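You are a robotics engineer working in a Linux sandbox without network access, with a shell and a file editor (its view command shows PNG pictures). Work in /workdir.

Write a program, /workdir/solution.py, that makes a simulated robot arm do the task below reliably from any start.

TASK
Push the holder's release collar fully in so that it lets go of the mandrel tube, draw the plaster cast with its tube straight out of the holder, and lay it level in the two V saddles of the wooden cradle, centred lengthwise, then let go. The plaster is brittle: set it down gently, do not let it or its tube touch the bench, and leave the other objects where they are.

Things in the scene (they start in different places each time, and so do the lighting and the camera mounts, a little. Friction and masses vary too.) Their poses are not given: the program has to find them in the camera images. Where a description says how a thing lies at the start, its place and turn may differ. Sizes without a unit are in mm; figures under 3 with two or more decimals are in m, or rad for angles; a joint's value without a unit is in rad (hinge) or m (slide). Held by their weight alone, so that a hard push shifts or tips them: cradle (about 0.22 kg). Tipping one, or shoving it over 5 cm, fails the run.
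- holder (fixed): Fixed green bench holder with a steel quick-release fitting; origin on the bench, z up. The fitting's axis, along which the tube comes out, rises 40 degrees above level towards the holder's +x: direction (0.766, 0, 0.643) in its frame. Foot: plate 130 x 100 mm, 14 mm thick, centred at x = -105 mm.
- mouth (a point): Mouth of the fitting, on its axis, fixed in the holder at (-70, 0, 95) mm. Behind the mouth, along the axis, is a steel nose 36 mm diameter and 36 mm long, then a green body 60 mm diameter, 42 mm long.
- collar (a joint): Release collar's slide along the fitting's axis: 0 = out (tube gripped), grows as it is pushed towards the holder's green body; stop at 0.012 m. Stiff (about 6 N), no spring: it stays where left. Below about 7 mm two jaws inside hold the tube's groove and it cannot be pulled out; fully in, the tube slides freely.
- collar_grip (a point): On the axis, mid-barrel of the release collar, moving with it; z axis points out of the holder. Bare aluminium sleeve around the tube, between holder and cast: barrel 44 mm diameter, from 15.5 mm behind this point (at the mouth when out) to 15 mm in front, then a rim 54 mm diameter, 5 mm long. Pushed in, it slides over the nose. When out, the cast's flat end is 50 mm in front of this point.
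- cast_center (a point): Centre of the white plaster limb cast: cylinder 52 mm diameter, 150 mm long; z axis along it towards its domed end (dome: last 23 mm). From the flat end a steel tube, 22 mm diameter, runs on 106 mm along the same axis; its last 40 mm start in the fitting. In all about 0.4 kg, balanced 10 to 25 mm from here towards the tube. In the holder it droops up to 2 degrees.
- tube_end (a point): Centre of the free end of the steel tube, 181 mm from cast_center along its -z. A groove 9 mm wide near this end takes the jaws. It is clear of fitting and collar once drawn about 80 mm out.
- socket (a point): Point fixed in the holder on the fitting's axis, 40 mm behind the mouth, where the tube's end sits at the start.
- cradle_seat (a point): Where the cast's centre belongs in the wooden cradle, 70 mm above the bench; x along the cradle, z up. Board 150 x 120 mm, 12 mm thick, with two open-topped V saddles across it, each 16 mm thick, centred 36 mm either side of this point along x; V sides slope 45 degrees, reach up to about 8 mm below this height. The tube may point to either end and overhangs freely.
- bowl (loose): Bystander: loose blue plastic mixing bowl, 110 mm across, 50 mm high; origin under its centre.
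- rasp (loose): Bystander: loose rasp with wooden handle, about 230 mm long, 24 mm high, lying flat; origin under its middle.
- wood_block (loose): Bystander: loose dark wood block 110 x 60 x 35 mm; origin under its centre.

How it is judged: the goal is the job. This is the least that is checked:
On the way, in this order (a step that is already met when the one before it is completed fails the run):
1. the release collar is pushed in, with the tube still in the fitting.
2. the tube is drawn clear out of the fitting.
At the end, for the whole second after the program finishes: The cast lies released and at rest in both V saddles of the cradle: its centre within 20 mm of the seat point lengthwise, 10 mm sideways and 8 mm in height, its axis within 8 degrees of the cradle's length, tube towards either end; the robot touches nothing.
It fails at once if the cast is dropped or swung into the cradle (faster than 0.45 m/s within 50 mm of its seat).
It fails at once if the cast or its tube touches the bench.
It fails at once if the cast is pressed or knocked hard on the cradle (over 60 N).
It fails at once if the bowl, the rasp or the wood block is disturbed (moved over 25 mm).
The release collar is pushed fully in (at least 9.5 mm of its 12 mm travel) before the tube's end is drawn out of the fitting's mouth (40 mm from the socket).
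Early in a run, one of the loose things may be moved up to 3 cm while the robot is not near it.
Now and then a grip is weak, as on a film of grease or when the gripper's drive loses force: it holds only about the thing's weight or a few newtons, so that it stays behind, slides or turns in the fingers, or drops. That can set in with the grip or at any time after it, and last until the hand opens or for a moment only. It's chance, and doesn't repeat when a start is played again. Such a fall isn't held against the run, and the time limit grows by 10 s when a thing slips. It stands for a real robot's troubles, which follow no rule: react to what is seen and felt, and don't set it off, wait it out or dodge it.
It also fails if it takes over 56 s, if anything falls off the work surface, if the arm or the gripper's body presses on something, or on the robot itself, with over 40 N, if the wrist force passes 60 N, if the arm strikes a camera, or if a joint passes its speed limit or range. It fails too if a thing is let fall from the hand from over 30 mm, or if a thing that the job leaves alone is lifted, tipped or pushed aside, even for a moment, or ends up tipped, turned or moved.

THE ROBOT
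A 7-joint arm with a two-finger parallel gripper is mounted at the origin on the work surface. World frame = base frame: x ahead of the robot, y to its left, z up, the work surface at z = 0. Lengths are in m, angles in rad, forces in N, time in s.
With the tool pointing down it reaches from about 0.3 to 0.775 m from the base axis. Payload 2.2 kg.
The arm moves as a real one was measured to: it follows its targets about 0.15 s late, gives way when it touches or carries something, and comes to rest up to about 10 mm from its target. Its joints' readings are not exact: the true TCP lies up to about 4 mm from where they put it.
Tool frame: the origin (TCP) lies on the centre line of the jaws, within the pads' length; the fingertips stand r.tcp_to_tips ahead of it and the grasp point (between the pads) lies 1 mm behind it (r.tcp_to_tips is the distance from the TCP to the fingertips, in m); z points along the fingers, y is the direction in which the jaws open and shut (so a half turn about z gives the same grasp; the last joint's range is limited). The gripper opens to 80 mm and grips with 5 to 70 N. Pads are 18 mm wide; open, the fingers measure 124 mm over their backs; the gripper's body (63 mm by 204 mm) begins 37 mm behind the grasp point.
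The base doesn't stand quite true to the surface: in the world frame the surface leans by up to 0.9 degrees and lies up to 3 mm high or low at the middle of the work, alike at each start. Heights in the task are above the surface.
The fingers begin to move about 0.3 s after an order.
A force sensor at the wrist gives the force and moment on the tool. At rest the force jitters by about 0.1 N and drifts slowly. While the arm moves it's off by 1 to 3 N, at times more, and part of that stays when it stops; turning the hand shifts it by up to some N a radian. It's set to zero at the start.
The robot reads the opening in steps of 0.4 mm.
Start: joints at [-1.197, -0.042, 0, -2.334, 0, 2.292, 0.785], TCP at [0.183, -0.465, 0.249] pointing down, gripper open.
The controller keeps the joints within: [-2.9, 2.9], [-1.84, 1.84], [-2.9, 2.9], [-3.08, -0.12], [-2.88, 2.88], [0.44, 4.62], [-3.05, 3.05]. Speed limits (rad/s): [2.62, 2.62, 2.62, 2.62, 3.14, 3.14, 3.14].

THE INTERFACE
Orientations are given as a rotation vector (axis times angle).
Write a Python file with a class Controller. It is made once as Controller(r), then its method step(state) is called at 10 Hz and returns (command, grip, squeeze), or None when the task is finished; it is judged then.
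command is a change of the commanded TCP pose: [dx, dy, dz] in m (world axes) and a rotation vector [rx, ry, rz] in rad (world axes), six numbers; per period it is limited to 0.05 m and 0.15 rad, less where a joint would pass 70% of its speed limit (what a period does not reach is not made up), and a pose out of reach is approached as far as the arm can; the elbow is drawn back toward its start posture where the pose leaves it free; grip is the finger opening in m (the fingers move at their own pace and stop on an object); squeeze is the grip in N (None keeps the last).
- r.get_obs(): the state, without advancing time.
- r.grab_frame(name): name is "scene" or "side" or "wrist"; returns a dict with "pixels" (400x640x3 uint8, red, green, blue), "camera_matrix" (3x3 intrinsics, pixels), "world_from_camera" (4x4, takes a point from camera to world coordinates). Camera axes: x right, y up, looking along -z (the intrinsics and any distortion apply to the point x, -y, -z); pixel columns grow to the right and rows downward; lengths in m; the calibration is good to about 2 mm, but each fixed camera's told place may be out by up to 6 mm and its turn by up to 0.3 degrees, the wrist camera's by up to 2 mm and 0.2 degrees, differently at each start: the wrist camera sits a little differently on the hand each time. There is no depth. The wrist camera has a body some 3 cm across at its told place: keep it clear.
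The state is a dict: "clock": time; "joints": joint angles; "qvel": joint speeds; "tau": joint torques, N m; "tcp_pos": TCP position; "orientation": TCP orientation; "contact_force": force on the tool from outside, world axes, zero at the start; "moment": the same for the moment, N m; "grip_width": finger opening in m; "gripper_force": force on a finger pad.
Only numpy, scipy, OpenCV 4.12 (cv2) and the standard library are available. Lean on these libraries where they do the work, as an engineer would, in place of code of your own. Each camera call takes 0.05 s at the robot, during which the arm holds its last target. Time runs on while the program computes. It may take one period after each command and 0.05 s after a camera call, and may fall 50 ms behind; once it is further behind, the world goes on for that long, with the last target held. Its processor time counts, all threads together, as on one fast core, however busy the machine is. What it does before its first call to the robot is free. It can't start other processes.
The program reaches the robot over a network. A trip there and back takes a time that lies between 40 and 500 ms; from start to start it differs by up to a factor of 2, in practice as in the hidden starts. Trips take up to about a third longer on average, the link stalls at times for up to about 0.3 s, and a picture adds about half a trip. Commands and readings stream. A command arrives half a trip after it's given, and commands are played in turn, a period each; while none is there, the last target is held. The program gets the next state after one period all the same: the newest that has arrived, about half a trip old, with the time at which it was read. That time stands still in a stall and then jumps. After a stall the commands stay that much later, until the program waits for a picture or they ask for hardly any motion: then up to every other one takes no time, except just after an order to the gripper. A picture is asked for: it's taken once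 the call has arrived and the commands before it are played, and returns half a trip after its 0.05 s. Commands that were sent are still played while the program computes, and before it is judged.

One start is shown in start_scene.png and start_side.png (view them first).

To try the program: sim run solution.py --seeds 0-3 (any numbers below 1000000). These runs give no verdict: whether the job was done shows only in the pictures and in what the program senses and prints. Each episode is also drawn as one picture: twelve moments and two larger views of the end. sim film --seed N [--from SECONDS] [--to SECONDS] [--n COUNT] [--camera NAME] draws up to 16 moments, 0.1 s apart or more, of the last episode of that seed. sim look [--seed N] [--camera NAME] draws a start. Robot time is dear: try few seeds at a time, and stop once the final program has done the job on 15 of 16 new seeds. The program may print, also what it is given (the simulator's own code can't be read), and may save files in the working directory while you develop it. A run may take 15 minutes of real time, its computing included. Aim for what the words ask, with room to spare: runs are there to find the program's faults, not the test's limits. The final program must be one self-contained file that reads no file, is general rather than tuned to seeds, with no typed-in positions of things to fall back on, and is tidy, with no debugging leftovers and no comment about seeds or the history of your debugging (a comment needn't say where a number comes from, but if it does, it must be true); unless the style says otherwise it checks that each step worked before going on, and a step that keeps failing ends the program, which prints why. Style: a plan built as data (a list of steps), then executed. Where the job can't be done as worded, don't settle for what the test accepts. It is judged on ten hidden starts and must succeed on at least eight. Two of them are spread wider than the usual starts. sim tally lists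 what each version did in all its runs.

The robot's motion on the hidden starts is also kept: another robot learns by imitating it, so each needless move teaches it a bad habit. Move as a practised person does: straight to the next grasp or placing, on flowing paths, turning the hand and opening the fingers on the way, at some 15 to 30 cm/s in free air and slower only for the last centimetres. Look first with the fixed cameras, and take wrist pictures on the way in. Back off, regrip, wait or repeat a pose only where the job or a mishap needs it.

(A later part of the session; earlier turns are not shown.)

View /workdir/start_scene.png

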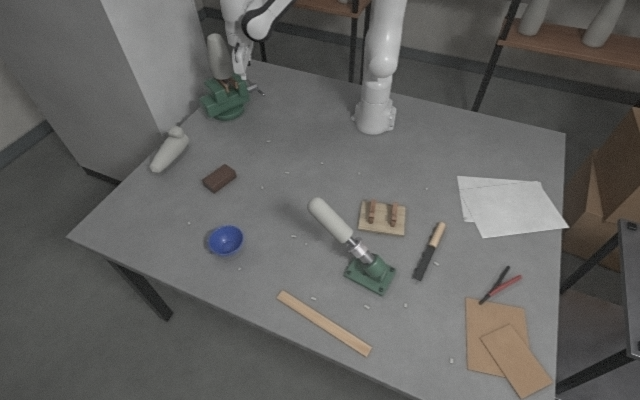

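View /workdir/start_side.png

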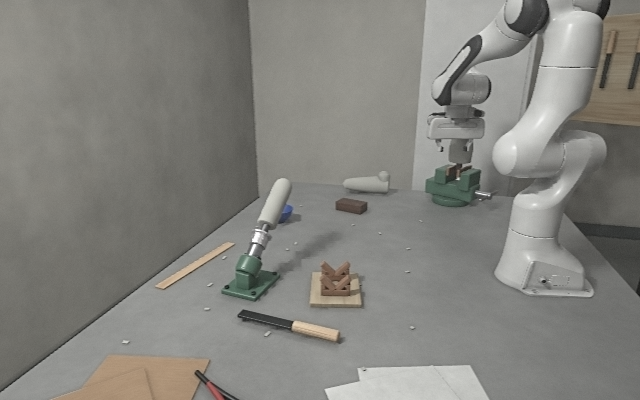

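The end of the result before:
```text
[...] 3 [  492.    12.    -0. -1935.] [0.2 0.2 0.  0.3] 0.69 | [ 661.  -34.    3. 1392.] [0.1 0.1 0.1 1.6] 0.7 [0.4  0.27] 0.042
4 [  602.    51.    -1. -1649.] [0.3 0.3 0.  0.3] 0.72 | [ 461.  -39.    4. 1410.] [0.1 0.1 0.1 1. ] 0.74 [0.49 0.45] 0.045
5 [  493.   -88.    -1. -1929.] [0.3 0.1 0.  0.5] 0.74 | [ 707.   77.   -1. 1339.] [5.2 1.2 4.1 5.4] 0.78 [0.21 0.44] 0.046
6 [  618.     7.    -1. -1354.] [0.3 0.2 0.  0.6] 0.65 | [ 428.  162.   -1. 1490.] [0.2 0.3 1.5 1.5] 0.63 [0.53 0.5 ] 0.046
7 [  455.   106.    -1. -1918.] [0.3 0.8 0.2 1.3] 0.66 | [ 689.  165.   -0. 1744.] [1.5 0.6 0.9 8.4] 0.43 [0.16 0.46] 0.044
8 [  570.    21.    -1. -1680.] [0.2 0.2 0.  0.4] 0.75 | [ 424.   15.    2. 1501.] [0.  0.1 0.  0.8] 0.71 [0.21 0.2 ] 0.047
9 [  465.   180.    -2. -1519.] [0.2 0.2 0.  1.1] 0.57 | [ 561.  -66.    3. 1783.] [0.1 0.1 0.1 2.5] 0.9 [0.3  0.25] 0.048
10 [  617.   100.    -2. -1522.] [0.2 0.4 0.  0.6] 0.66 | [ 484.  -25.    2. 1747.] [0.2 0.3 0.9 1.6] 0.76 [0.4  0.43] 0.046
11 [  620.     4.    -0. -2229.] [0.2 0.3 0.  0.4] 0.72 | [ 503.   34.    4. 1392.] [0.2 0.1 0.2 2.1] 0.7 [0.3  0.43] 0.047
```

```bash
cd /workdir; sed -i '/^CW=4/d; s/(1, CW, CW)/(1, 5, 5)/' vis.py
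cat > ctl.py <<'E'


# ---------------------------------------------------------------- hand poses and paths
# A hand pose is (x, y, z, heading, pitch). Heading and pitch are those of a bar held across
# the fingers and pointing away from the wrist camera; the jaws always close level.

PERIOD = 0.1
OPEN = 0.080
SQUEEZE = 45.0
ACCELERATION = 0.6
TURN_RADIUS = 0.2                # path length that one radian of turning counts for
COLLAR_GRASP = (0.013, 0, 0.001)     # in the mouth's frame
CAST_GRASP = (-0.014, 0, 0.0)        # in the cast's frame: near its balance, between the saddles


def bar_frame(hand):
    return pose(hand[:3], (0, 0, hand[3])) @ pose(rotvec=(0, -hand[4], 0))


def tool_frame(hand):
    return bar_frame(hand) @ np.diag([-1.0, 1, -1, 1])


def wrap(angle):
    return (angle + np.pi) % (2 * np.pi) - np.pi


def wrist_angle(hand):
    """The last joint's angle, roughly."""
    return np.arctan2(hand[1], hand[0]) - hand[3] - 0.75 * np.pi


def hand_pose(position, axis):
    hand = np.r_[position, np.arctan2(axis[1], axis[0]), np.arcsin(np.clip(axis[2], -1, 1))]
    hand[3] += wrist_angle(hand) - wrap(wrist_angle(hand))
    return hand


def moved(hand, offset):
    return hand + np.r_[offset, 0, 0]


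def curve(start, via, goal, turning=(0, 1)):
    """Hand poses along a Bezier curve; the hand turns over the given stretch of it."""
    u = np.linspace(0, 1, 120)
    points = BPoly(np.array([start[:3], *via, goal[:3]])[:, None], (0, 1))(u)
    share = np.interp(u, turning, (0, 1))[:, None]
    return np.c_[points, start[3:] + share ** 2 * (3 - 2 * share) * (goal - start)[3:]]


def timed(path, speed, first=0.0, last=0.0):
    """The path's pose at each period, with the given top, first and last speeds."""
    steps = np.diff(path, axis=0)
    lengths = np.maximum(np.linalg.norm(steps[:, :3], axis=1),
                         np.linalg.norm(steps[:, 3:], axis=1) * TURN_RADIUS) + 1e-9
    s = np.cumsum(lengths) - lengths / 2
    ramp = np.minimum(first ** 2 + 2 * ACCELERATION * s,
                      last ** 2 + ACCELERATION * (lengths.sum() - s))
    times = np.r_[0, np.cumsum(lengths / np.minimum(np.sqrt(ramp), speed))]
    ticks = np.linspace(0, times[-1], max(round(times[-1] / PERIOD), 1) + 1)[1:]
    return np.transpose([np.interp(ticks, times, column) for column in path.T])


def holder_gap(casts, holder):
    """The least distance between the holder's fitting and the cast in any of the given frames."""
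    along = np.linspace(-TUBE_END + 0.005, 0.05, 24)
    radii = np.where(along < -0.075, 0.011, CAST_RADIUS)
    fitting = apply(mouth_frame(holder), np.outer(np.linspace(-0.07, 0.015, 9), (1, 0, 0)))
    return min((cdist(fitting, apply(c, np.outer(along, (1, 0, 0)))) - radii).min()
               for c in casts) - 0.030


class Setback(Exception):
    """A step did not work."""


class Controller:
    def __init__(self, r):
        self.r = r
        self.shifts = {name: np.zeros(3) for name in EDGE_NOISE}
        self.grip = OPEN
        self.trim = np.zeros(6)
        self.trimming = True
        self.hand = None
        self.program = self.execute()

    def step(self, state):
        self.state = state
        self.tool = pose(state["tcp_pos"], state["orientation"])
        self.force = np.array(state["contact_force"])
        if self.hand is None:
            self.hand = hand_pose(self.tool[:3, 3], -self.tool[:3, 0])
            self.target = self.tool
            self.trail = [(state["clock"], self.hand)]
        try:
            next(self.program)
        except StopIteration:
            return None
        self.trail.append((state["clock"], self.hand))
        if self.trimming:
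            self.update_trim()
        target = pose(rotvec=self.trim[3:]) @ tool_frame(self.hand)
        target[:3, 3] = self.hand[:3] + self.trim[:3]
        command, self.target = difference(target, self.target), target
        return command, self.grip, SQUEEZE

    def update_trim(self):
        times, hands = map(np.array, zip(*self.trail[-10:]))
        moments = self.state["clock"] - np.linspace(0.15, 0.5, 36)
        recent = np.transpose([np.interp(moments, times, column) for column in hands.T])
        if np.linalg.norm((recent[0] - recent[-1]) * (1, 1, 1, TURN_RADIUS, TURN_RADIUS)) < 0.04:
            nearest = recent[np.linalg.norm(recent[:, :3] - self.tool[:3, 3], axis=1).argmin()]
            self.trim += 0.25 * difference(tool_frame(nearest), self.tool)

    def follow(self, path, speed, first=0.0, last=0.0):
        for self.hand in timed(path, speed, first, last):
            yield

    def wait(self, n):
        for _ in range(n):
            yield

    def look(self, name):
        frame = self.r.grab_frame(name)
        if name == "wrist":
            tool = frame["world_from_camera"] @ self.camera_to_tool
        else:
            tool = self.tool
        self.seen_tool = tool
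        return View(name, frame, self.shifts[name], hand_solids(tool, self.state["grip_width"]))

    def execute(self):
        self.camera_to_tool = np.linalg.inv(self.r.grab_frame("wrist")["world_from_camera"]) @ self.tool
        views = [self.look(n) for n in FIXED_CAMERAS]
        self.holder = find_holder(views).params
        m = mouth_frame(self.holder)
        goal = hand_pose(apply(m, np.array(COLLAR_GRASP)), m[:3, 0])
        above = moved(goal, 0.08 * UP)
        mid = (self.hand[:3] + goal[:3]) / 2
        yield from self.follow(curve(self.hand, [np.r_[mid[:2], 0.36], np.r_[goal[:2], 0.40]], above, (0.03, 0.92)), 0.3, 0, 0.08)
        w = self.look("wrist")
        f = fit(loaded_holder_solids, self.holder, (0.01, 0.01, 0.005, 0.03, 0.006, 0.006, 1e-4, 0.01), [w], (0.012, 0.006))
        f = fit(loaded_holder_solids, f.params, (0.01, 0.01, 0.005, 0.03, 0.006, 0.006, 1e-4, 0.01), views + [w], NARROW, slack=MOUNT_SLACK)
        print(self.holder, f)
        self.holder = f.params
        self.shifts.update(zip(FIXED_CAMERAS, f.shifts))
        m = mouth_frame(self.holder); ax = m[:3, 0]
        goal = hand_pose(apply(m, np.array(COLLAR_GRASP)), ax)
        yield from self.follow(curve(self.hand, [goal[:3] + 0.04 * UP], goal), 0.15, 0.08)
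        yield from self.wait(6)
        self.grip = 0; self.trimming = False
        yield from self.wait(10)
        f0 = self.force
        for _ in range(20):
            self.hand = moved(self.hand, -0.002 * ax)
            yield
            if (self.force - f0) @ ax > 16: break
        yield from self.wait(4)
        self.look("wrist")
        self.grip = OPEN
        self.hand = moved(goal, -0.012 * ax)
        yield from self.wait(8)
        self.trimming = True
        c = mounted_cast(self.holder)
        goal = hand_pose(apply(c, np.array(CAST_GRASP)), c[:3, 0])
        yield from self.follow(curve(self.hand, [self.hand[:3] + 0.015 * m[:3, 2] + .02 * ax, goal[:3] + 0.015 * m[:3, 2] - .02 * ax], goal), 0.2)
        yield from self.wait(5)
        self.look("wrist")
        self.grip = 0; self.trimming = False
        yield
        views = [self.look(n) for n in FIXED_CAMERAS]
        f = find_cradle(views, loaded_holder_solids(self.holder)); print(f)
        self.cradle = f.params
        yield from self.wait(5)
        yield from self.follow(curve(self.hand, [], moved(self.hand, 0.095 * ax)), 0.08)
        self.look("wrist")
        self.trimming = True
        seat = bench_frame(self.cradle) @ pose((0, 0, SEAT_HEIGHT), (0, 0, np.pi))
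        goal = hand_pose(apply(seat, np.array(CAST_GRASP)), seat[:3, 0])
        yield from self.follow(curve(self.hand, [self.hand[:3] + 0.02 * ax, goal[:3] + 0.2 * UP], moved(goal, 0.03 * UP), (0, .8)), 0.25, 0, 0.03)
        self.look("wrist")
        yield from self.wait(3)
        f0 = self.force
        for _ in range(22):
            self.hand = moved(self.hand, -0.002 * UP)
            self.trimming = self.hand[2] > goal[2] + .006
            yield
            if (self.force - f0)[2] > 6: break
        self.grip = OPEN
        yield from self.wait(8)
        yield from self.follow(curve(self.hand, [], moved(self.hand, 0.09 * UP)), 0.2)
        for n in EDGE_NOISE: self.look(n)


def difference(a, b):
    """Shift and rotation vector, in world axes, that take frame b to frame a."""
    return np.r_[a[:3, 3] - b[:3, 3], Rotation.from_matrix(a[:3, :3] @ b[:3, :3].T).as_rotvec()]
E
cat > logw.py <<'E'


import pickle as _pk, hashlib as _h
np.set_printoptions(precision=4,suppress=True,linewidth=200)
class _R:
    def __init__(s,r,c): s.r=r; s.c=c; s.tcp_to_tips=r.tcp_to_tips
    def get_obs(s): return s.r.get_obs()
    def grab_frame(s,n):
        f=s.r.grab_frame(n); s.c._fr.append((n,len(s.c._log),f,s.c.state)); return f
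_C=Controller
class Controller(_C):
    def __init__(s,r):
        s._fr=[];s._log=[]; _C.__init__(s,_R(r,s))
    def step(s,st):
        try: o=_C.step(s,st)
        except Exception:
            import traceback; print(traceback.format_exc()); o=None
        s._log.append((st,s.hand.copy(),s.trim.copy(),s.grip))
        if not hasattr(s,'_f'):
            h=_h.md5([f for f in s._fr if f[0]=='scene'][0][2]['world_from_camera'].tobytes()).hexdigest()[:6]
            print('LOG',h); s._f=open('/workdir/data/r_%s.pkl'%h,'wb'); s._n=0
        _pk.dump((s._log[-1],s._fr[s._n:],{k:getattr(s,k,None) for k in('holder','cradle','shifts','camera_to_tool','cast','held')}),s._f); s._f.flush(); s._n=len(s._fr)
        return o
E
cat > go.sh <<'E'
#!/bin/bash
cd /workdir; cat vis.py ctl.py > solution.py; cat solution.py $2 logw.py > dev.py
sim run dev.py --seeds $1 | tee out.txt | grep -v 'LOG\|printed:'
awk '/^seed/{s=$2;sub(":","",s)} /LOG/{print "mv data/r_"$2".pkl data/r"s".pkl"}' out.txt | sh
E
cat >> dbg.py <<'E'
import pickle
def load(i):
    f=open(f'data/r{i}.pkl','rb');L=[];F=[];S=[]
    while 1:
        try: l,fr,s=pickle.load(f)
        except EOFError: return L,F,S
        L.append(l);F+=fr;S.append(s)
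E
cat > pl.py <<'E'
import sys,dbg,numpy as np,solution as M
np.set_printoptions(precision=1,suppress=True,linewidth=200,floatmode='fixed',sign=' ')
L,F,S=dbg.load(sys.argv[1]);a,b=map(float,sys.argv[2:4])
f=lambda v,p=1:' '.join('%5.*f'%(p,x) for x in v)
for k,(st,h,t,g) in enumerate(L):
    if a<=st['clock']<=b:
        e=M.difference(M.tool_frame(h),M.pose(st['tcp_pos'],st['orientation']))*1e3
        print('%5.2f'%st['clock'],f(st['tcp_pos']*1e3),'|e',f(e,0),'|t',f(t[:3]*1e3),'|F',f(st['contact_force']),'|g %d %.1f %.0f'%(g*1e3,st['grip_width']*1e3,st['gripper_force']),*[x[0] for x in F if x[1]==k])
E
chmod +x go.sh; ./go.sh 3; python3 pl.py 3 0 60 | tr -s ' '; ls pics
```

```text
seed 3: ran (21.69 s, 0.18 s of it while the program computed)
  peaks (forces smoothed over 0.04 s; joint_speed as a share of its limit): {'wrist_N': 19.8, 'joint_speed': 0.33}
    [ 0.4922  0.012  -0.0001 -1.9349 -0.0004 -0.001  -0.      0.024 ] Fit(params=array([ 0.4935,  0.0111,  0.0017, -1.9288,  0.001 , -0.0067, -0.    ,  0.025 ]), shifts=array([[-0.0011, -0.0001,  0.0035],
           [ 0.0017, -0.003 , -0.001 ],
           [-0.    ,  0.    , -0.    ]]), support=np.float64(0.7136769678048382))
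    Fit(params=array([ 0.6825, -0.0433,  0.005 ,  1.3998,  0.0029,  0.0006]), shifts=array([[ 0.0001, -0.0001, -0.    ],
           [-0.0001,  0.0001, -0.0003]]), support=np.float64(0.7066666666666667))
seed 3 drawn, picture: /workdir/pics/film_13_3.png
1 run
 0.00 182.1 -464.4 248.3 |e 4 6 2 -0 0 0 |t 0.0 0.0 0.0 |F 0.0 0.0 0.0 |g 80 80.5 0 wrist scene side
 0.66 182.1 -464.4 248.3 |e 10 15 6 -0 0 -0 |t 1.3 2.0 0.8 |F 0.1 0.1 0.0 |g 80 80.5 0
 0.76 182.2 -464.3 248.3 |e 19 30 12 0 0 0 |t 2.7 4.4 1.8 |F -0.3 -0.2 -0.1 |g 80 80.5 0
 0.86 184.5 -463.1 248.1 |e 29 48 20 2 1 4 |t 3.8 6.8 3.0 |F -0.5 0.2 -0.5 |g 80 80.5 0
 0.96 192.0 -457.5 248.9 |e 36 67 28 9 3 23 |t 3.3 8.2 4.1 |F -1.0 -1.0 -0.9 |g 80 80.1 0
 1.06 204.7 -444.3 253.3 |e 39 78 33 18 5 56 |t 3.3 8.2 4.1 |F -0.3 -0.1 -2.6 |g 80 80.1 0
 1.14 217.5 -427.8 260.5 |e 41 86 34 30 8 103 |t 3.3 8.2 4.1 |F -0.2 -0.8 -1.8 |g 80 80.1 0
 1.26 236.3 -398.6 273.9 |e 38 82 28 43 14 151 |t 3.3 8.2 4.1 |F 0.1 -1.8 -0.2 |g 80 80.1 0
 1.36 251.4 -371.3 285.6 |e 38 80 24 58 24 201 |t 3.3 8.2 4.1 |F -0.3 -1.6 2.2 |g 80 80.1 0
 1.46 265.6 -344.5 295.5 |e 40 78 21 71 37 251 |t 3.3 8.2 4.1 |F 2.0 0.2 0.4 |g 80 80.1 0
 1.55 278.6 -320.7 302.9 |e 42 79 19 83 52 311 |t 3.3 8.2 4.1 |F 0.4 -2.2 -0.4 |g 80 80.1 0
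 1.66 294.6 -292.7 310.0 |e 42 77 18 91 68 365 |t 3.3 8.2 4.1 |F -1.0 0.7 1.0 |g 80 80.1 0
 1.76 309.1 -266.3 315.2 |e 43 76 17 96 88 415 |t 3.3 8.2 4.1 |F 0.3 -1.1 1.4 |g 80 80.1 0
 1.86 323.9 -240.3 321.0 |e 44 75 15 95 111 460 |t 3.3 8.2 4.1 |F -0.3 -2.0 0.6 |g 80 80.1 0
 1.96 338.2 -214.7 327.5 |e 45 74 11 89 136 497 |t 3.3 8.2 4.1 |F 1.6 -2.1 -0.0 |g 80 80.1 0
 2.06 351.2 -188.9 334.0 |e 46 71 5 74 162 525 |t 3.3 8.2 4.1 |F -3.2 -0.1 1.1 |g 80 80.1 0
 2.16 365.6 -161.2 339.2 |e 46 65 -0 47 184 541 |t 3.3 8.2 4.1 |F -1.7 -0.2 0.0 |g 80 80.1 0
 2.26 380.6 -133.9 342.1 |e 44 59 -5 15 198 550 |t 3.3 8.2 4.1 |F 1.9 0.6 -0.5 |g 80 80.1 0
 2.36 394.6 -109.6 342.8 |e 42 55 -8 -13 202 553 |t 3.3 8.2 4.1 |F 0.3 1.7 -0.2 |g 80 80.1 0
 2.46 408.0 -87.5 342.0 |e 41 53 -12 -40 200 554 |t 3.3 8.2 4.1 |F -1.8 -0.2 2.5 |g 80 80.1 0
 2.55 419.8 -68.2 340.2 |e 42 53 -17 -67 197 567 |t 3.3 8.2 4.1 |F -2.1 -0.7 0.9 |g 80 80.1 0
 2.65 432.2 -47.6 337.3 |e 42 52 -23 -93 186 567 |t 3.3 8.2 4.1 |F 1.6 1.3 -2.3 |g 80 80.1 0
 2.76 445.2 -25.8 332.5 |e 41 51 -33 -115 169 553 |t 3.3 8.2 4.1 |F 0.7 0.4 1.0 |g 80 80.1 0
 2.86 456.8 -6.2 326.3 |e 40 48 -46 -128 149 525 |t 3.3 8.2 4.1 |F 0.3 -1.0 0.3 |g 80 80.1 0
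 2.96 468.3 13.0 317.4 |e 36 41 -58 -124 123 448 |t 3.3 8.2 4.1 |F 0.1 -1.0 -0.4 |g 80 80.1 0
 3.06 478.6 31.9 305.1 |e 30 30 -65 -100 92 334 |t 3.3 8.2 4.1 |F -1.6 -1.6 0.5 |g 80 80.1 0
 3.16 486.8 49.0 289.0 |e 25 17 -67 -64 57 214 |t 3.3 8.2 4.1 |F -2.0 1.5 -0.5 |g 80 80.1 0
 3.26 493.9 62.8 269.3 |e 19 5 -63 -35 33 122 |t 3.3 8.2 4.1 |F 0.2 1.2 0.1 |g 80 80.1 0
 3.35 499.2 70.6 250.2 |e 14 -2 -56 -20 18 71 |t 3.3 8.2 4.1 |F -1.2 -0.1 -1.3 |g 80 80.1 0
 3.44 503.5 73.3 232.3 |e 10 -5 -48 -16 5 44 |t 3.3 8.2 4.1 |F -2.4 0.7 -0.1 |g 80 80.1 0
 3.56 507.4 73.6 213.1 |e 6 -5 -40 -17 -7 31 |t 3.3 8.2 4.1 |F -1.5 0.1 0.1 |g 80 80.1 0 wrist
 3.83 509.9 74.8 187.3 |e 4 -7 -28 -18 -18 24 |t 4.2 6.7 4.0 |F -0.5 -0.3 -1.2 |g 80 80.1 0
 3.92 510.4 75.4 186.8 |e 4 -7 -42 -15 -17 23 |t 5.0 5.0 3.8 |F -0.2 0.3 0.9 |g 80 80.1 0
 4.02 511.6 75.4 184.4 |e 2 -7 -53 -15 -14 22 |t 5.6 3.3 2.0 |F -0.1 -0.9 1.5 |g 80 80.1 0
 4.12 512.8 74.3 172.8 |e 1 -6 -52 -16 -11 21 |t 5.8 1.8 1.2 |F -0.1 -0.1 1.0 |g 80 80.1 0
 4.22 513.1 72.1 155.6 |e 1 -4 -43 -14 -11 18 |t 6.0 0.8 1.3 |F 0.9 -0.2 -0.0 |g 80 80.1 0
 4.33 513.5 69.9 137.6 |e 1 -2 -30 -10 -11 14 |t 6.0 0.8 1.3 |F -0.1 -1.1 -1.6 |g 80 80.1 0
 4.42 514.0 68.2 123.5 |e 0 -0 -17 -5 -9 10 |t 6.0 0.8 1.4 |F -0.6 -0.1 -0.7 |g 80 80.1 0
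 4.53 514.6 67.3 114.7 |e -1 1 -9 -0 -7 5 |t 5.9 0.9 1.3 |F -1.0 -0.0 -0.5 |g 80 80.1 0
 4.62 515.3 67.2 110.5 |e -1 1 -5 3 -4 2 |t 5.6 1.0 1.3 |F -1.3 -0.2 -0.2 |g 80 80.1 0
 4.72 516.4 67.2 109.5 |e -2 1 -3 7 1 -2 |t 5.0 1.2 1.3 |F -0.8 0.0 -0.6 |g 80 80.1 0
 4.82 517.3 67.3 109.3 |e -3 1 -3 11 5 -6 |t 4.2 1.3 1.1 |F -1.0 -0.0 -0.1 |g 80 80.1 0
 4.92 518.1 67.2 109.1 |e -4 1 -3 16 9 -9 |t 3.2 1.5 0.4 |F -1.1 -0.1 -0.3 |g 80 80.1 0
 5.03 518.6 66.8 108.7 |e -5 1 -3 21 13 -12 |t 2.1 1.7 -0.3 |F -0.5 -0.4 -0.4 |g 80 80.1 0
 5.12 518.8 66.4 108.3 |e -5 1 -2 24 15 -14 |t 2.1 1.7 -0.3 |F -0.4 -0.7 0.1 |g 0 80.1 0
 5.22 518.1 66.4 107.2 |e -4 1 -1 24 16 -11 |t 2.1 1.7 -0.3 |F -0.9 -1.1 0.0 |g 0 80.1 0
 5.32 517.3 66.6 106.3 |e -3 1 -0 23 16 -6 |t 2.1 1.7 -0.3 |F -0.8 -0.8 0.2 |g 0 80.1 0
 5.42 516.9 66.6 105.8 |e -3 1 0 23 18 -2 |t 2.1 1.7 -0.3 |F -1.0 -0.2 0.0 |g 0 80.1 0
 5.53 517.0 66.7 105.7 |e -3 1 0 23 20 1 |t 2.1 1.7 -0.3 |F -0.5 -0.5 -0.2 |g 0 79.4 0
 5.62 517.1 66.8 105.6 |e -3 1 0 24 21 2 |t 2.1 1.7 -0.3 |F -0.6 -0.4 -0.2 |g 0 71.4 0
 5.72 517.1 66.8 105.6 |e -3 1 0 24 21 3 |t 2.1 1.7 -0.3 |F -0.5 -0.8 0.3 |g 0 62.0 0
 5.83 517.2 66.8 105.5 |e -3 1 0 25 22 3 |t 2.1 1.7 -0.3 |F -0.6 -0.1 -0.1 |g 0 51.8 0
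 5.92 513.9 68.3 104.8 |e 0 -0 1 21 14 5 |t 2.1 1.7 -0.3 |F 1.2 -4.3 -5.7 |g 0 43.8 45
 6.02 514.1 68.2 104.8 |e 0 -0 1 21 14 4 |t 2.1 1.7 -0.3 |F -2.1 0.6 -1.1 |g 0 43.8 45
 6.12 514.1 68.2 104.8 |e 1 1 -0 21 13 5 |t 2.1 1.7 -0.3 |F -2.8 0.7 -0.7 |g 0 43.8 45
 6.22 514.1 68.2 104.8 |e 1 2 -1 21 13 5 |t 2.1 1.7 -0.3 |F -2.7 0.9 -0.7 |g 0 43.8 45
 6.32 514.1 68.3 104.8 |e 2 4 -3 21 13 5 |t 2.1 1.7 -0.3 |F -2.6 0.6 -0.8 |g 0 43.8 45
 6.42 514.1 68.3 104.8 |e 2 5 -4 21 14 4 |t 2.1 1.7 -0.3 |F -2.3 -0.4 -1.0 |g 0 43.8 45
 6.53 514.1 68.4 104.8 |e 3 7 -5 21 14 4 |t 2.1 1.7 -0.3 |F -2.3 -1.5 -0.7 |g 0 43.8 45
 6.62 514.1 68.4 104.8 |e 3 8 -6 22 14 4 |t 2.1 1.7 -0.3 |F -2.3 -2.4 -0.6 |g 0 43.8 45
 6.72 514.0 68.5 104.8 |e 4 9 -8 23 14 4 |t 2.1 1.7 -0.3 |F -1.7 -3.1 0.7 |g 0 43.8 45
 6.83 514.0 68.5 104.8 |e 4 11 -9 24 14 4 |t 2.1 1.7 -0.3 |F -1.8 -4.1 1.6 |g 0 43.8 45
 6.92 514.0 68.6 104.7 |e 5 12 -10 25 14 4 |t 2.1 1.7 -0.3 |F -1.4 -4.9 2.9 |g 0 43.8 45
 7.03 514.1 68.9 104.5 |e 5 13 -11 25 15 3 |t 2.1 1.7 -0.3 |F -1.2 -5.7 2.9 |g 0 43.8 45
 7.12 514.4 69.6 103.8 |e 6 14 -12 25 15 3 |t 2.1 1.7 -0.3 |F -0.8 -5.6 2.7 |g 0 43.8 45
 7.22 514.8 70.8 102.7 |e 6 14 -12 25 15 3 |t 2.1 1.7 -0.3 |F -0.4 -5.5 3.2 |g 0 43.8 45
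 7.32 515.3 72.1 101.5 |e 6 14 -12 25 15 3 |t 2.1 1.7 -0.3 |F -1.2 -5.8 3.3 |g 0 43.8 45
 7.42 515.9 73.7 100.1 |e 6 14 -12 25 15 3 |t 2.1 1.7 -0.3 |F -0.9 -5.5 3.4 |g 0 43.8 45
 7.53 516.5 75.2 98.8 |e 6 14 -12 25 15 3 |t 2.1 1.7 -0.3 |F -0.4 -5.7 2.8 |g 0 43.8 45
 7.62 516.9 76.2 97.8 |e 6 15 -12 25 15 3 |t 2.1 1.7 -0.3 |F -1.0 -5.8 3.2 |g 0 43.8 45
 7.72 517.3 77.2 97.0 |e 6 15 -13 25 15 3 |t 2.1 1.7 -0.3 |F -5.7 -7.3 8.1 |g 0 43.8 45
 7.83 517.2 77.2 97.0 |e 7 16 -14 26 14 3 |t 2.1 1.7 -0.3 |F -3.5 -7.9 7.0 |g 0 43.8 45
 7.92 517.3 77.3 97.0 |e 7 18 -15 27 14 3 |t 2.1 1.7 -0.3 |F -4.1 -9.1 8.3 |g 0 43.8 45
 8.03 517.3 77.3 96.9 |e 8 19 -17 28 14 3 |t 2.1 1.7 -0.3 |F -4.8 -9.7 10.0 |g 0 43.8 45
 8.12 517.3 77.4 96.9 |e 8 19 -16 29 13 3 |t 2.1 1.7 -0.3 |F -5.3 -11.1 11.1 |g 0 43.8 45
 8.22 517.3 77.5 96.9 |e 8 19 -16 30 13 3 |t 2.1 1.7 -0.3 |F -6.4 -11.8 12.3 |g 0 43.8 45
 8.32 517.3 77.6 96.8 |e 8 19 -16 31 12 4 |t 2.1 1.7 -0.3 |F -7.4 -12.9 13.9 |g 0 43.8 45
 8.43 517.3 77.6 96.8 |e 8 19 -16 32 12 4 |t 2.1 1.7 -0.3 |F -7.1 -13.1 14.1 |g 0 43.8 45
 8.53 517.3 77.6 96.8 |e 0 -1 2 32 12 4 |t 2.1 1.7 -0.3 |F -7.0 -12.9 13.8 |g 80 43.8 45 wrist
 8.82 517.3 77.6 96.8 |e 0 -1 2 34 10 4 |t 2.1 1.7 -0.3 |F -7.4 -12.9 13.5 |g 80 43.8 45
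 8.93 517.4 77.1 97.0 |e -0 -1 1 34 10 5 |t 2.1 1.7 -0.3 |F -8.1 -4.7 11.0 |g 80 43.8 45
 9.03 517.3 76.7 97.1 |e 0 -0 1 29 8 6 |t 2.1 1.7 -0.3 |F -4.2 1.0 0.7 |g 80 43.8 45
 9.13 517.4 76.8 97.1 |e -0 -0 1 27 9 6 |t 2.1 1.7 -0.3 |F -0.6 -0.4 -0.7 |g 80 45.0 0
 9.22 519.1 76.3 97.1 |e -2 0 1 24 15 6 |t 2.1 1.7 -0.3 |F -0.7 -0.1 -0.5 |g 80 52.2 0
 9.33 520.1 75.2 97.2 |e -3 1 1 23 18 7 |t 2.1 1.7 -0.3 |F -0.9 -0.9 0.1 |g 80 62.7 0
 9.43 520.4 75.1 97.3 |e -3 1 1 23 19 7 |t 2.1 1.7 -0.3 |F -1.1 -0.3 -0.1 |g 80 73.0 0
 9.53 520.5 75.4 97.5 |e -4 -0 5 24 19 6 |t 1.3 2.0 -0.1 |F -1.1 -0.3 0.2 |g 80 79.0 0
 9.62 520.5 75.6 97.6 |e -5 -5 13 26 19 5 |t 0.6 2.2 0.1 |F -0.9 -0.5 0.0 |g 80 79.8 0
 9.73 520.6 75.5 97.8 |e -9 -15 25 30 18 4 |t -0.2 2.4 0.2 |F -0.8 -0.4 0.1 |g 80 80.1 0
 9.82 520.8 74.9 98.4 |e -15 -28 38 33 15 3 |t -1.1 2.8 0.2 |F -0.9 -0.0 -0.7 |g 80 80.1 0
 9.93 521.5 71.7 103.0 |e -21 -40 46 34 12 0 |t -1.1 2.8 0.2 |F -1.2 -0.5 -0.4 |g 80 80.1 0
10.03 520.9 64.2 112.8 |e -26 -46 46 32 10 -1 |t -1.1 2.8 0.2 |F -1.0 1.6 -1.6 |g 80 80.1 0
10.13 517.6 52.4 126.9 |e -27 -46 39 25 7 1 |t -1.1 2.8 0.2 |F -1.2 0.6 -0.0 |g 80 80.1 0
10.23 511.5 38.1 141.6 |e -24 -41 30 15 3 8 |t -1.1 2.8 0.2 |F -0.2 -2.1 0.4 |g 80 80.1 0
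10.33 503.9 23.8 154.1 |e -19 -34 20 2 -1 18 |t -1.1 2.8 0.2 |F -1.5 -2.0 0.6 |g 80 80.1 0
10.43 496.5 11.3 163.4 |e -14 -26 12 -6 -5 23 |t -1.1 2.8 0.2 |F -2.5 -1.4 -0.4 |g 80 80.1 0
10.53 490.7 2.1 169.0 |e -9 -19 6 -8 -9 25 |t -1.4 3.0 0.0 |F -1.7 -0.7 0.3 |g 80 80.1 0
10.63 485.5 -5.9 172.8 |e -3 -11 3 -8 -12 26 |t -1.3 2.8 -0.0 |F -1.6 -0.9 -0.5 |g 80 80.1 0
10.73 482.6 -10.7 174.1 |e -1 -6 1 -9 -12 24 |t -0.9 2.8 0.0 |F -0.2 -0.6 -0.6 |g 80 80.1 0
10.83 481.1 -13.3 173.9 |e 1 -3 1 -8 -11 19 |t -0.4 2.6 0.3 |F -1.3 -0.1 -0.0 |g 80 80.1 0
10.93 480.6 -14.1 173.3 |e 1 -3 2 -7 -9 12 |t 0.1 2.5 0.7 |F -0.8 -0.3 0.1 |g 80 80.1 0
11.03 481.0 -14.5 173.0 |e 1 -2 2 -5 -7 4 |t 0.4 1.9 1.3 |F -1.1 -0.3 -0.0 |g 80 80.1 0
11.08 481.4 -14.6 172.9 |e 1 -2 2 -4 -6 1 |t 0.4 1.9 1.3 |F -0.6 -0.0 -0.7 |g 0 80.1 0 wrist
11.41 482.6 -15.0 174.5 |e -1 -2 1 1 -2 -12 |t 0.4 1.9 1.3 |F -0.7 -0.1 -0.1 |g 0 80.1 0 scene side
11.88 482.5 -15.2 174.5 |e -1 -2 1 1 -2 -13 |t 0.4 1.9 1.3 |F -0.9 -0.2 0.0 |g 0 64.3 0
11.98 482.5 -15.2 174.5 |e -1 -2 1 1 -2 -13 |t 0.4 1.9 1.3 |F -0.6 -0.1 -0.4 |g 0 54.4 0
12.08 482.5 -15.1 174.5 |e -1 -2 1 1 -2 -13 |t 0.4 1.9 1.3 |F -1.1 -0.3 -0.0 |g 0 51.0 45
12.18 482.5 -15.1 174.5 |e -1 -2 1 0 -2 -14 |t 0.4 1.9 1.3 |F -1.3 -0.5 0.1 |g 0 51.0 45
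12.28 482.6 -15.2 174.4 |e -2 -5 4 -0 -2 -14 |t 0.4 1.9 1.3 |F -1.1 -0.5 0.1 |g 0 51.0 45
12.38 482.6 -15.2 174.4 |e -4 -11 9 -1 -2 -14 |t 0.4 1.9 1.3 |F -1.1 -0.3 0.1 |g 0 51.0 45
12.47 482.6 -15.2 174.5 |e -6 -17 14 -1 -2 -14 |t 0.4 1.9 1.3 |F -0.8 0.6 -1.0 |g 0 51.0 45
12.58 482.5 -15.4 174.7 |e -8 -22 19 -3 -0 -14 |t 0.4 1.9 1.3 |F 0.6 4.0 -4.8 |g 0 51.0 45
12.68 482.0 -16.8 175.7 |e -10 -27 24 -5 2 -13 |t 0.4 1.9 1.3 |F 0.5 5.3 -5.3 |g 0 51.0 45
12.78 480.5 -21.3 178.6 |e -11 -28 26 -6 2 -14 |t 0.4 1.9 1.3 |F -0.5 3.7 -5.3 |g 0 51.0 45
12.88 477.9 -29.6 184.0 |e -11 -26 26 -8 1 -14 |t 0.4 1.9 1.3 |F -1.2 1.6 -4.9 |g 0 51.0 45
12.98 475.1 -38.0 189.9 |e -10 -24 25 -12 2 -15 |t 0.4 1.9 1.3 |F -1.2 0.8 -4.0 |g 0 51.0 45
13.08 472.5 -45.0 195.8 |e -10 -23 25 -16 5 -16 |t 0.4 1.9 1.3 |F -2.2 -0.2 -3.9 |g 0 51.0 45
13.18 470.7 -50.2 200.7 |e -10 -23 25 -17 9 -15 |t 0.4 1.9 1.3 |F -0.5 -0.4 -4.5 |g 0 51.0 45
13.28 469.6 -55.7 205.8 |e -11 -24 25 -17 15 -14 |t 0.4 1.9 1.3 |F -1.6 -1.2 -3.7 |g 0 51.0 45
13.38 468.1 -60.4 209.4 |e -11 -23 25 -19 16 -16 |t 0.4 1.9 1.3 |F -0.5 -0.7 -2.9 |g 0 51.0 45
13.48 466.0 -66.6 214.1 |e -10 -18 22 -20 17 -17 |t 0.4 1.9 1.3 |F -0.1 -0.3 -4.5 |g 0 51.0 45
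13.58 464.5 -73.0 219.6 |e -7 -14 19 -10 16 -12 |t -0.3 2.7 2.0 |F -1.5 -0.7 -5.9 |g 0 51.0 45 wrist
13.88 459.9 -82.5 228.8 |e 7 -4 13 25 6 1 |t -1.1 2.5 3.5 |F -1.2 -1.3 -4.2 |g 0 51.0 45
13.97 459.5 -81.7 228.6 |e 22 -2 16 88 -17 19 |t -1.9 1.7 5.4 |F -1.5 0.0 -4.9 |g 0 51.0 45
14.07 460.0 -81.6 229.4 |e 42 2 16 170 -44 40 |t -2.5 0.5 7.6 |F -2.9 0.2 -4.9 |g 0 51.0 45
14.18 463.9 -83.7 234.2 |e 62 10 11 257 -68 58 |t -2.5 0.5 7.6 |F -1.3 -0.8 -5.1 |g 0 51.0 45
14.28 472.8 -84.6 241.6 |e 77 17 1 314 -83 72 |t -2.5 0.5 7.6 |F -1.7 0.2 -4.9 |g 0 51.0 45
14.38 487.3 -81.9 249.9 |e 86 21 -12 328 -80 78 |t -2.5 0.5 7.6 |F -1.2 0.4 -3.1 |g 0 51.0 45
14.47 506.0 -77.1 256.1 |e 90 22 -25 311 -67 75 |t -2.5 0.5 7.6 |F -1.1 -0.8 -3.2 |g 0 51.0 45
14.56 523.5 -72.5 257.1 |e 95 23 -36 295 -59 72 |t -2.5 0.5 7.6 |F -1.0 -1.4 -3.2 |g 0 51.0 45
14.68 549.3 -65.5 251.9 |e 89 22 -44 242 -47 57 |t -2.5 0.5 7.6 |F -1.1 -2.7 -4.3 |g 0 51.0 45
14.78 572.0 -59.2 243.4 |e 84 21 -52 191 -40 41 |t -2.5 0.5 7.6 |F -0.7 -0.4 -3.1 |g 0 51.0 45
14.88 594.1 -53.0 232.6 |e 74 18 -59 131 -32 22 |t -2.5 0.5 7.6 |F -1.1 -1.4 -3.5 |g 0 51.0 45
14.93 606.4 -49.4 225.3 |e 70 17 -69 102 -29 12 |t -2.5 0.5 7.6 |F -2.2 -1.5 -3.0 |g 0 51.0 45
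14.93 606.4 -49.4 225.3 |e 75 19 -84 102 -29 12 |t -2.5 0.5 7.6 |F -2.2 -1.5 -3.0 |g 0 51.0 45
15.18 647.3 -37.3 185.2 |e 36 7 -57 40 -29 -11 |t -2.5 0.5 7.6 |F 1.2 0.4 -3.0 |g 0 51.0 45
15.27 655.2 -35.5 172.7 |e 29 6 -55 38 -34 -13 |t -2.5 0.5 7.6 |F -0.7 -0.7 -6.7 |g 0 51.0 45
15.38 660.4 -35.1 166.6 |e 25 5 -57 38 -35 -14 |t -2.5 0.5 7.6 |F 0.0 -0.2 -3.4 |g 0 51.0 45
15.47 664.1 -33.5 158.3 |e 21 4 -53 36 -36 -16 |t 1.8 1.2 2.7 |F -0.7 -0.0 -2.9 |g 0 51.0 45
15.57 666.8 -31.9 145.2 |e 18 2 -40 35 -38 -19 |t 5.7 1.5 -0.2 |F -0.5 -0.6 -4.0 |g 0 51.0 45 wrist
15.97 676.5 -31.2 104.3 |e 9 2 1 30 -32 -19 |t 7.8 1.9 0.0 |F -0.0 -1.1 -5.5 |g 0 51.0 45
16.08 678.2 -31.4 103.6 |e 7 2 1 28 -29 -18 |t 9.5 2.3 0.4 |F -1.4 -0.4 -5.6 |g 0 51.0 45
16.18 680.5 -30.8 104.2 |e 4 1 -1 22 -23 -15 |t 10.6 2.6 0.6 |F -0.5 -1.3 -4.3 |g 0 51.0 45
16.28 682.8 -30.3 104.2 |e 2 1 -3 16 -15 -10 |t 11.2 2.8 0.6 |F -0.4 -0.8 -3.8 |g 0 51.0 45
16.38 684.7 -30.1 103.7 |e 0 0 -5 9 -9 -6 |t 11.2 2.9 0.6 |F -0.8 -0.7 -4.1 |g 0 51.0 45
16.48 686.0 -29.9 102.6 |e -1 0 -5 3 -3 -2 |t 11.0 2.9 0.6 |F -0.7 -0.7 -4.4 |g 0 51.0 45
16.58 686.6 -29.8 100.5 |e -2 0 -5 -2 0 1 |t 10.6 3.0 0.6 |F -1.1 -0.4 -4.1 |g 0 51.0 45
16.68 687.0 -29.6 98.1 |e -2 -0 -5 -5 3 3 |t 10.1 3.0 0.5 |F -0.6 -0.9 -4.4 |g 0 51.0 45
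16.77 687.1 -29.5 96.0 |e -2 -0 -5 -7 4 3 |t 9.5 2.9 0.5 |F -0.5 -0.7 -4.7 |g 0 51.0 45
16.88 687.1 -29.3 93.9 |e -2 -0 -5 -8 4 4 |t 9.0 2.8 0.6 |F -0.9 -0.2 -4.9 |g 0 51.0 45
16.98 687.0 -29.1 92.1 |e -2 -1 -5 -9 4 4 |t 8.5 2.7 0.6 |F -1.0 -0.6 -4.2 |g 0 51.0 45
17.08 686.7 -28.9 90.3 |e -2 -1 -5 -10 3 4 |t 8.1 2.5 0.6 |F -0.6 0.1 -3.9 |g 0 51.0 45
17.18 686.4 -28.7 88.6 |e -1 -1 -5 -10 2 4 |t 7.7 2.2 0.6 |F -0.5 0.0 -4.8 |g 0 51.0 45
17.28 686.1 -28.6 86.4 |e -1 -1 -5 -10 1 3 |t 7.7 2.2 0.6 |F -0.6 -0.8 -5.3 |g 0 51.0 45
17.38 685.9 -28.6 84.4 |e -1 -1 -5 -10 1 3 |t 7.7 2.2 0.6 |F -0.8 -1.0 -4.5 |g 0 51.0 45
17.48 685.6 -28.6 82.5 |e -1 -1 -5 -10 0 3 |t 7.7 2.2 0.6 |F -0.7 -0.7 -4.5 |g 0 51.0 45
17.58 685.5 -28.6 80.4 |e -0 -1 -5 -10 -0 3 |t 7.7 2.2 0.6 |F -0.9 -0.5 -4.3 |g 0 51.0 45
17.68 685.9 -28.5 79.2 |e -1 -1 -6 -10 2 3 |t 7.7 2.2 0.6 |F 0.3 -1.2 -2.6 |g 0 51.0 45
17.78 686.3 -28.6 78.5 |e -1 -1 -7 -10 5 4 |t 7.7 2.2 0.6 |F 0.6 -0.4 -2.2 |g 0 51.0 45
17.88 686.4 -28.6 77.5 |e -1 -1 -8 -11 6 4 |t 7.7 2.2 0.6 |F 0.3 -0.7 -2.5 |g 0 51.0 45
17.98 686.4 -28.6 75.7 |e -1 -1 -9 -11 6 4 |t 7.7 2.2 0.6 |F 0.6 -1.0 -1.9 |g 0 51.0 45
18.08 686.6 -28.5 74.5 |e -2 -1 -9 -12 8 4 |t 7.7 2.2 0.6 |F -0.7 -0.9 1.3 |g 0 51.0 45
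18.18 686.6 -28.5 74.4 |e -2 -1 -9 -13 8 5 |t 7.7 2.2 0.6 |F -0.6 -0.9 1.8 |g 80 51.0 45
18.27 686.6 -28.5 74.3 |e -2 -1 -9 -13 8 5 |t 7.7 2.2 0.6 |F -0.7 -0.6 3.6 |g 80 51.0 45
18.38 686.6 -28.5 74.2 |e -2 -1 -9 -14 8 5 |t 7.7 2.2 0.6 |F -0.8 -0.4 4.6 |g 80 51.0 45
18.48 686.6 -28.5 74.2 |e -2 -1 -9 -15 8 5 |t 7.7 2.2 0.6 |F -0.8 -0.6 4.4 |g 80 51.0 45
18.58 686.6 -28.5 74.2 |e -2 -1 -9 -15 8 5 |t 7.7 2.2 0.6 |F -0.1 -1.0 3.0 |g 80 51.8 9
18.68 686.1 -28.2 72.2 |e -1 -1 -7 -16 6 5 |t 7.7 2.2 0.6 |F -1.0 -0.2 -0.1 |g 80 58.2 0
18.78 685.5 -27.8 68.6 |e -1 -2 -4 -17 5 5 |t 7.7 2.2 0.6 |F -0.8 -0.5 -0.7 |g 80 68.4 0
18.88 685.5 -27.7 67.5 |e -1 -2 -2 -17 5 5 |t 7.7 2.2 0.6 |F -0.5 -0.3 -0.7 |g 80 77.5 0
18.98 685.9 -27.7 67.8 |e -1 -2 1 -17 6 5 |t 7.7 2.2 0.6 |F -0.7 -0.3 0.2 |g 80 79.8 0
19.08 686.1 -27.7 68.0 |e -1 -2 11 -18 7 6 |t 7.7 2.2 0.6 |F -0.7 -0.6 -0.0 |g 80 80.1 0
19.18 686.2 -27.7 68.1 |e -1 -2 28 -18 7 6 |t 7.7 2.2 0.6 |F -1.2 -0.8 -0.3 |g 80 80.1 0
19.28 687.5 -27.7 69.3 |e -2 -2 44 -18 10 6 |t 7.7 2.2 0.6 |F -1.3 -0.8 -0.5 |g 80 80.1 0
19.38 691.3 -27.8 73.7 |e -6 -2 54 -18 20 6 |t 7.7 2.2 0.6 |F -0.6 -1.6 -1.4 |g 80 80.1 0
19.48 696.0 -28.1 83.7 |e -11 -2 56 -18 35 6 |t 7.7 2.2 0.6 |F 0.1 -0.9 -1.6 |g 80 80.1 0
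19.58 699.5 -28.1 102.5 |e -14 -2 45 -18 46 5 |t 7.7 2.2 0.6 |F -0.3 0.1 -0.1 |g 80 80.1 0
19.68 700.3 -27.9 121.9 |e -15 -2 31 -20 48 4 |t 7.7 2.2 0.6 |F -0.2 0.4 1.4 |g 80 80.1 0
19.77 700.0 -27.8 136.3 |e -15 -2 19 -21 47 4 |t 7.7 2.2 0.6 |F -0.3 -2.2 1.8 |g 80 80.1 0
19.88 699.2 -27.8 146.7 |e -14 -2 8 -22 45 3 |t 7.7 2.2 0.6 |F -1.0 -0.1 0.5 |g 80 80.1 0 scene side wrist
all_scene.png
all_side.png
film_13_3.png
look_1.png
look_2.png
look_3.png
look_4.png
z.png
z2.png
```

View /workdir/pics/film_13_3.png

```bash
cd /workdir; cat > w.py <<'E'
import sys,dbg,numpy as np,solution as M
L,F,S=dbg.load(sys.argv[1]);ims=[]
for n,k,f,st in F[1:]:
    if n=='wrist' or len(sys.argv)>2:
        s=S[min(k,len(S)-1)];v=M.View(n,f,s['shifts'][n])
        ims.append(f['pixels'][...,::-1])
dbg.tile(ims[-12:],3,'pics/z.png')
E
python3 w.py 3
```

View /workdir/pics/z.png

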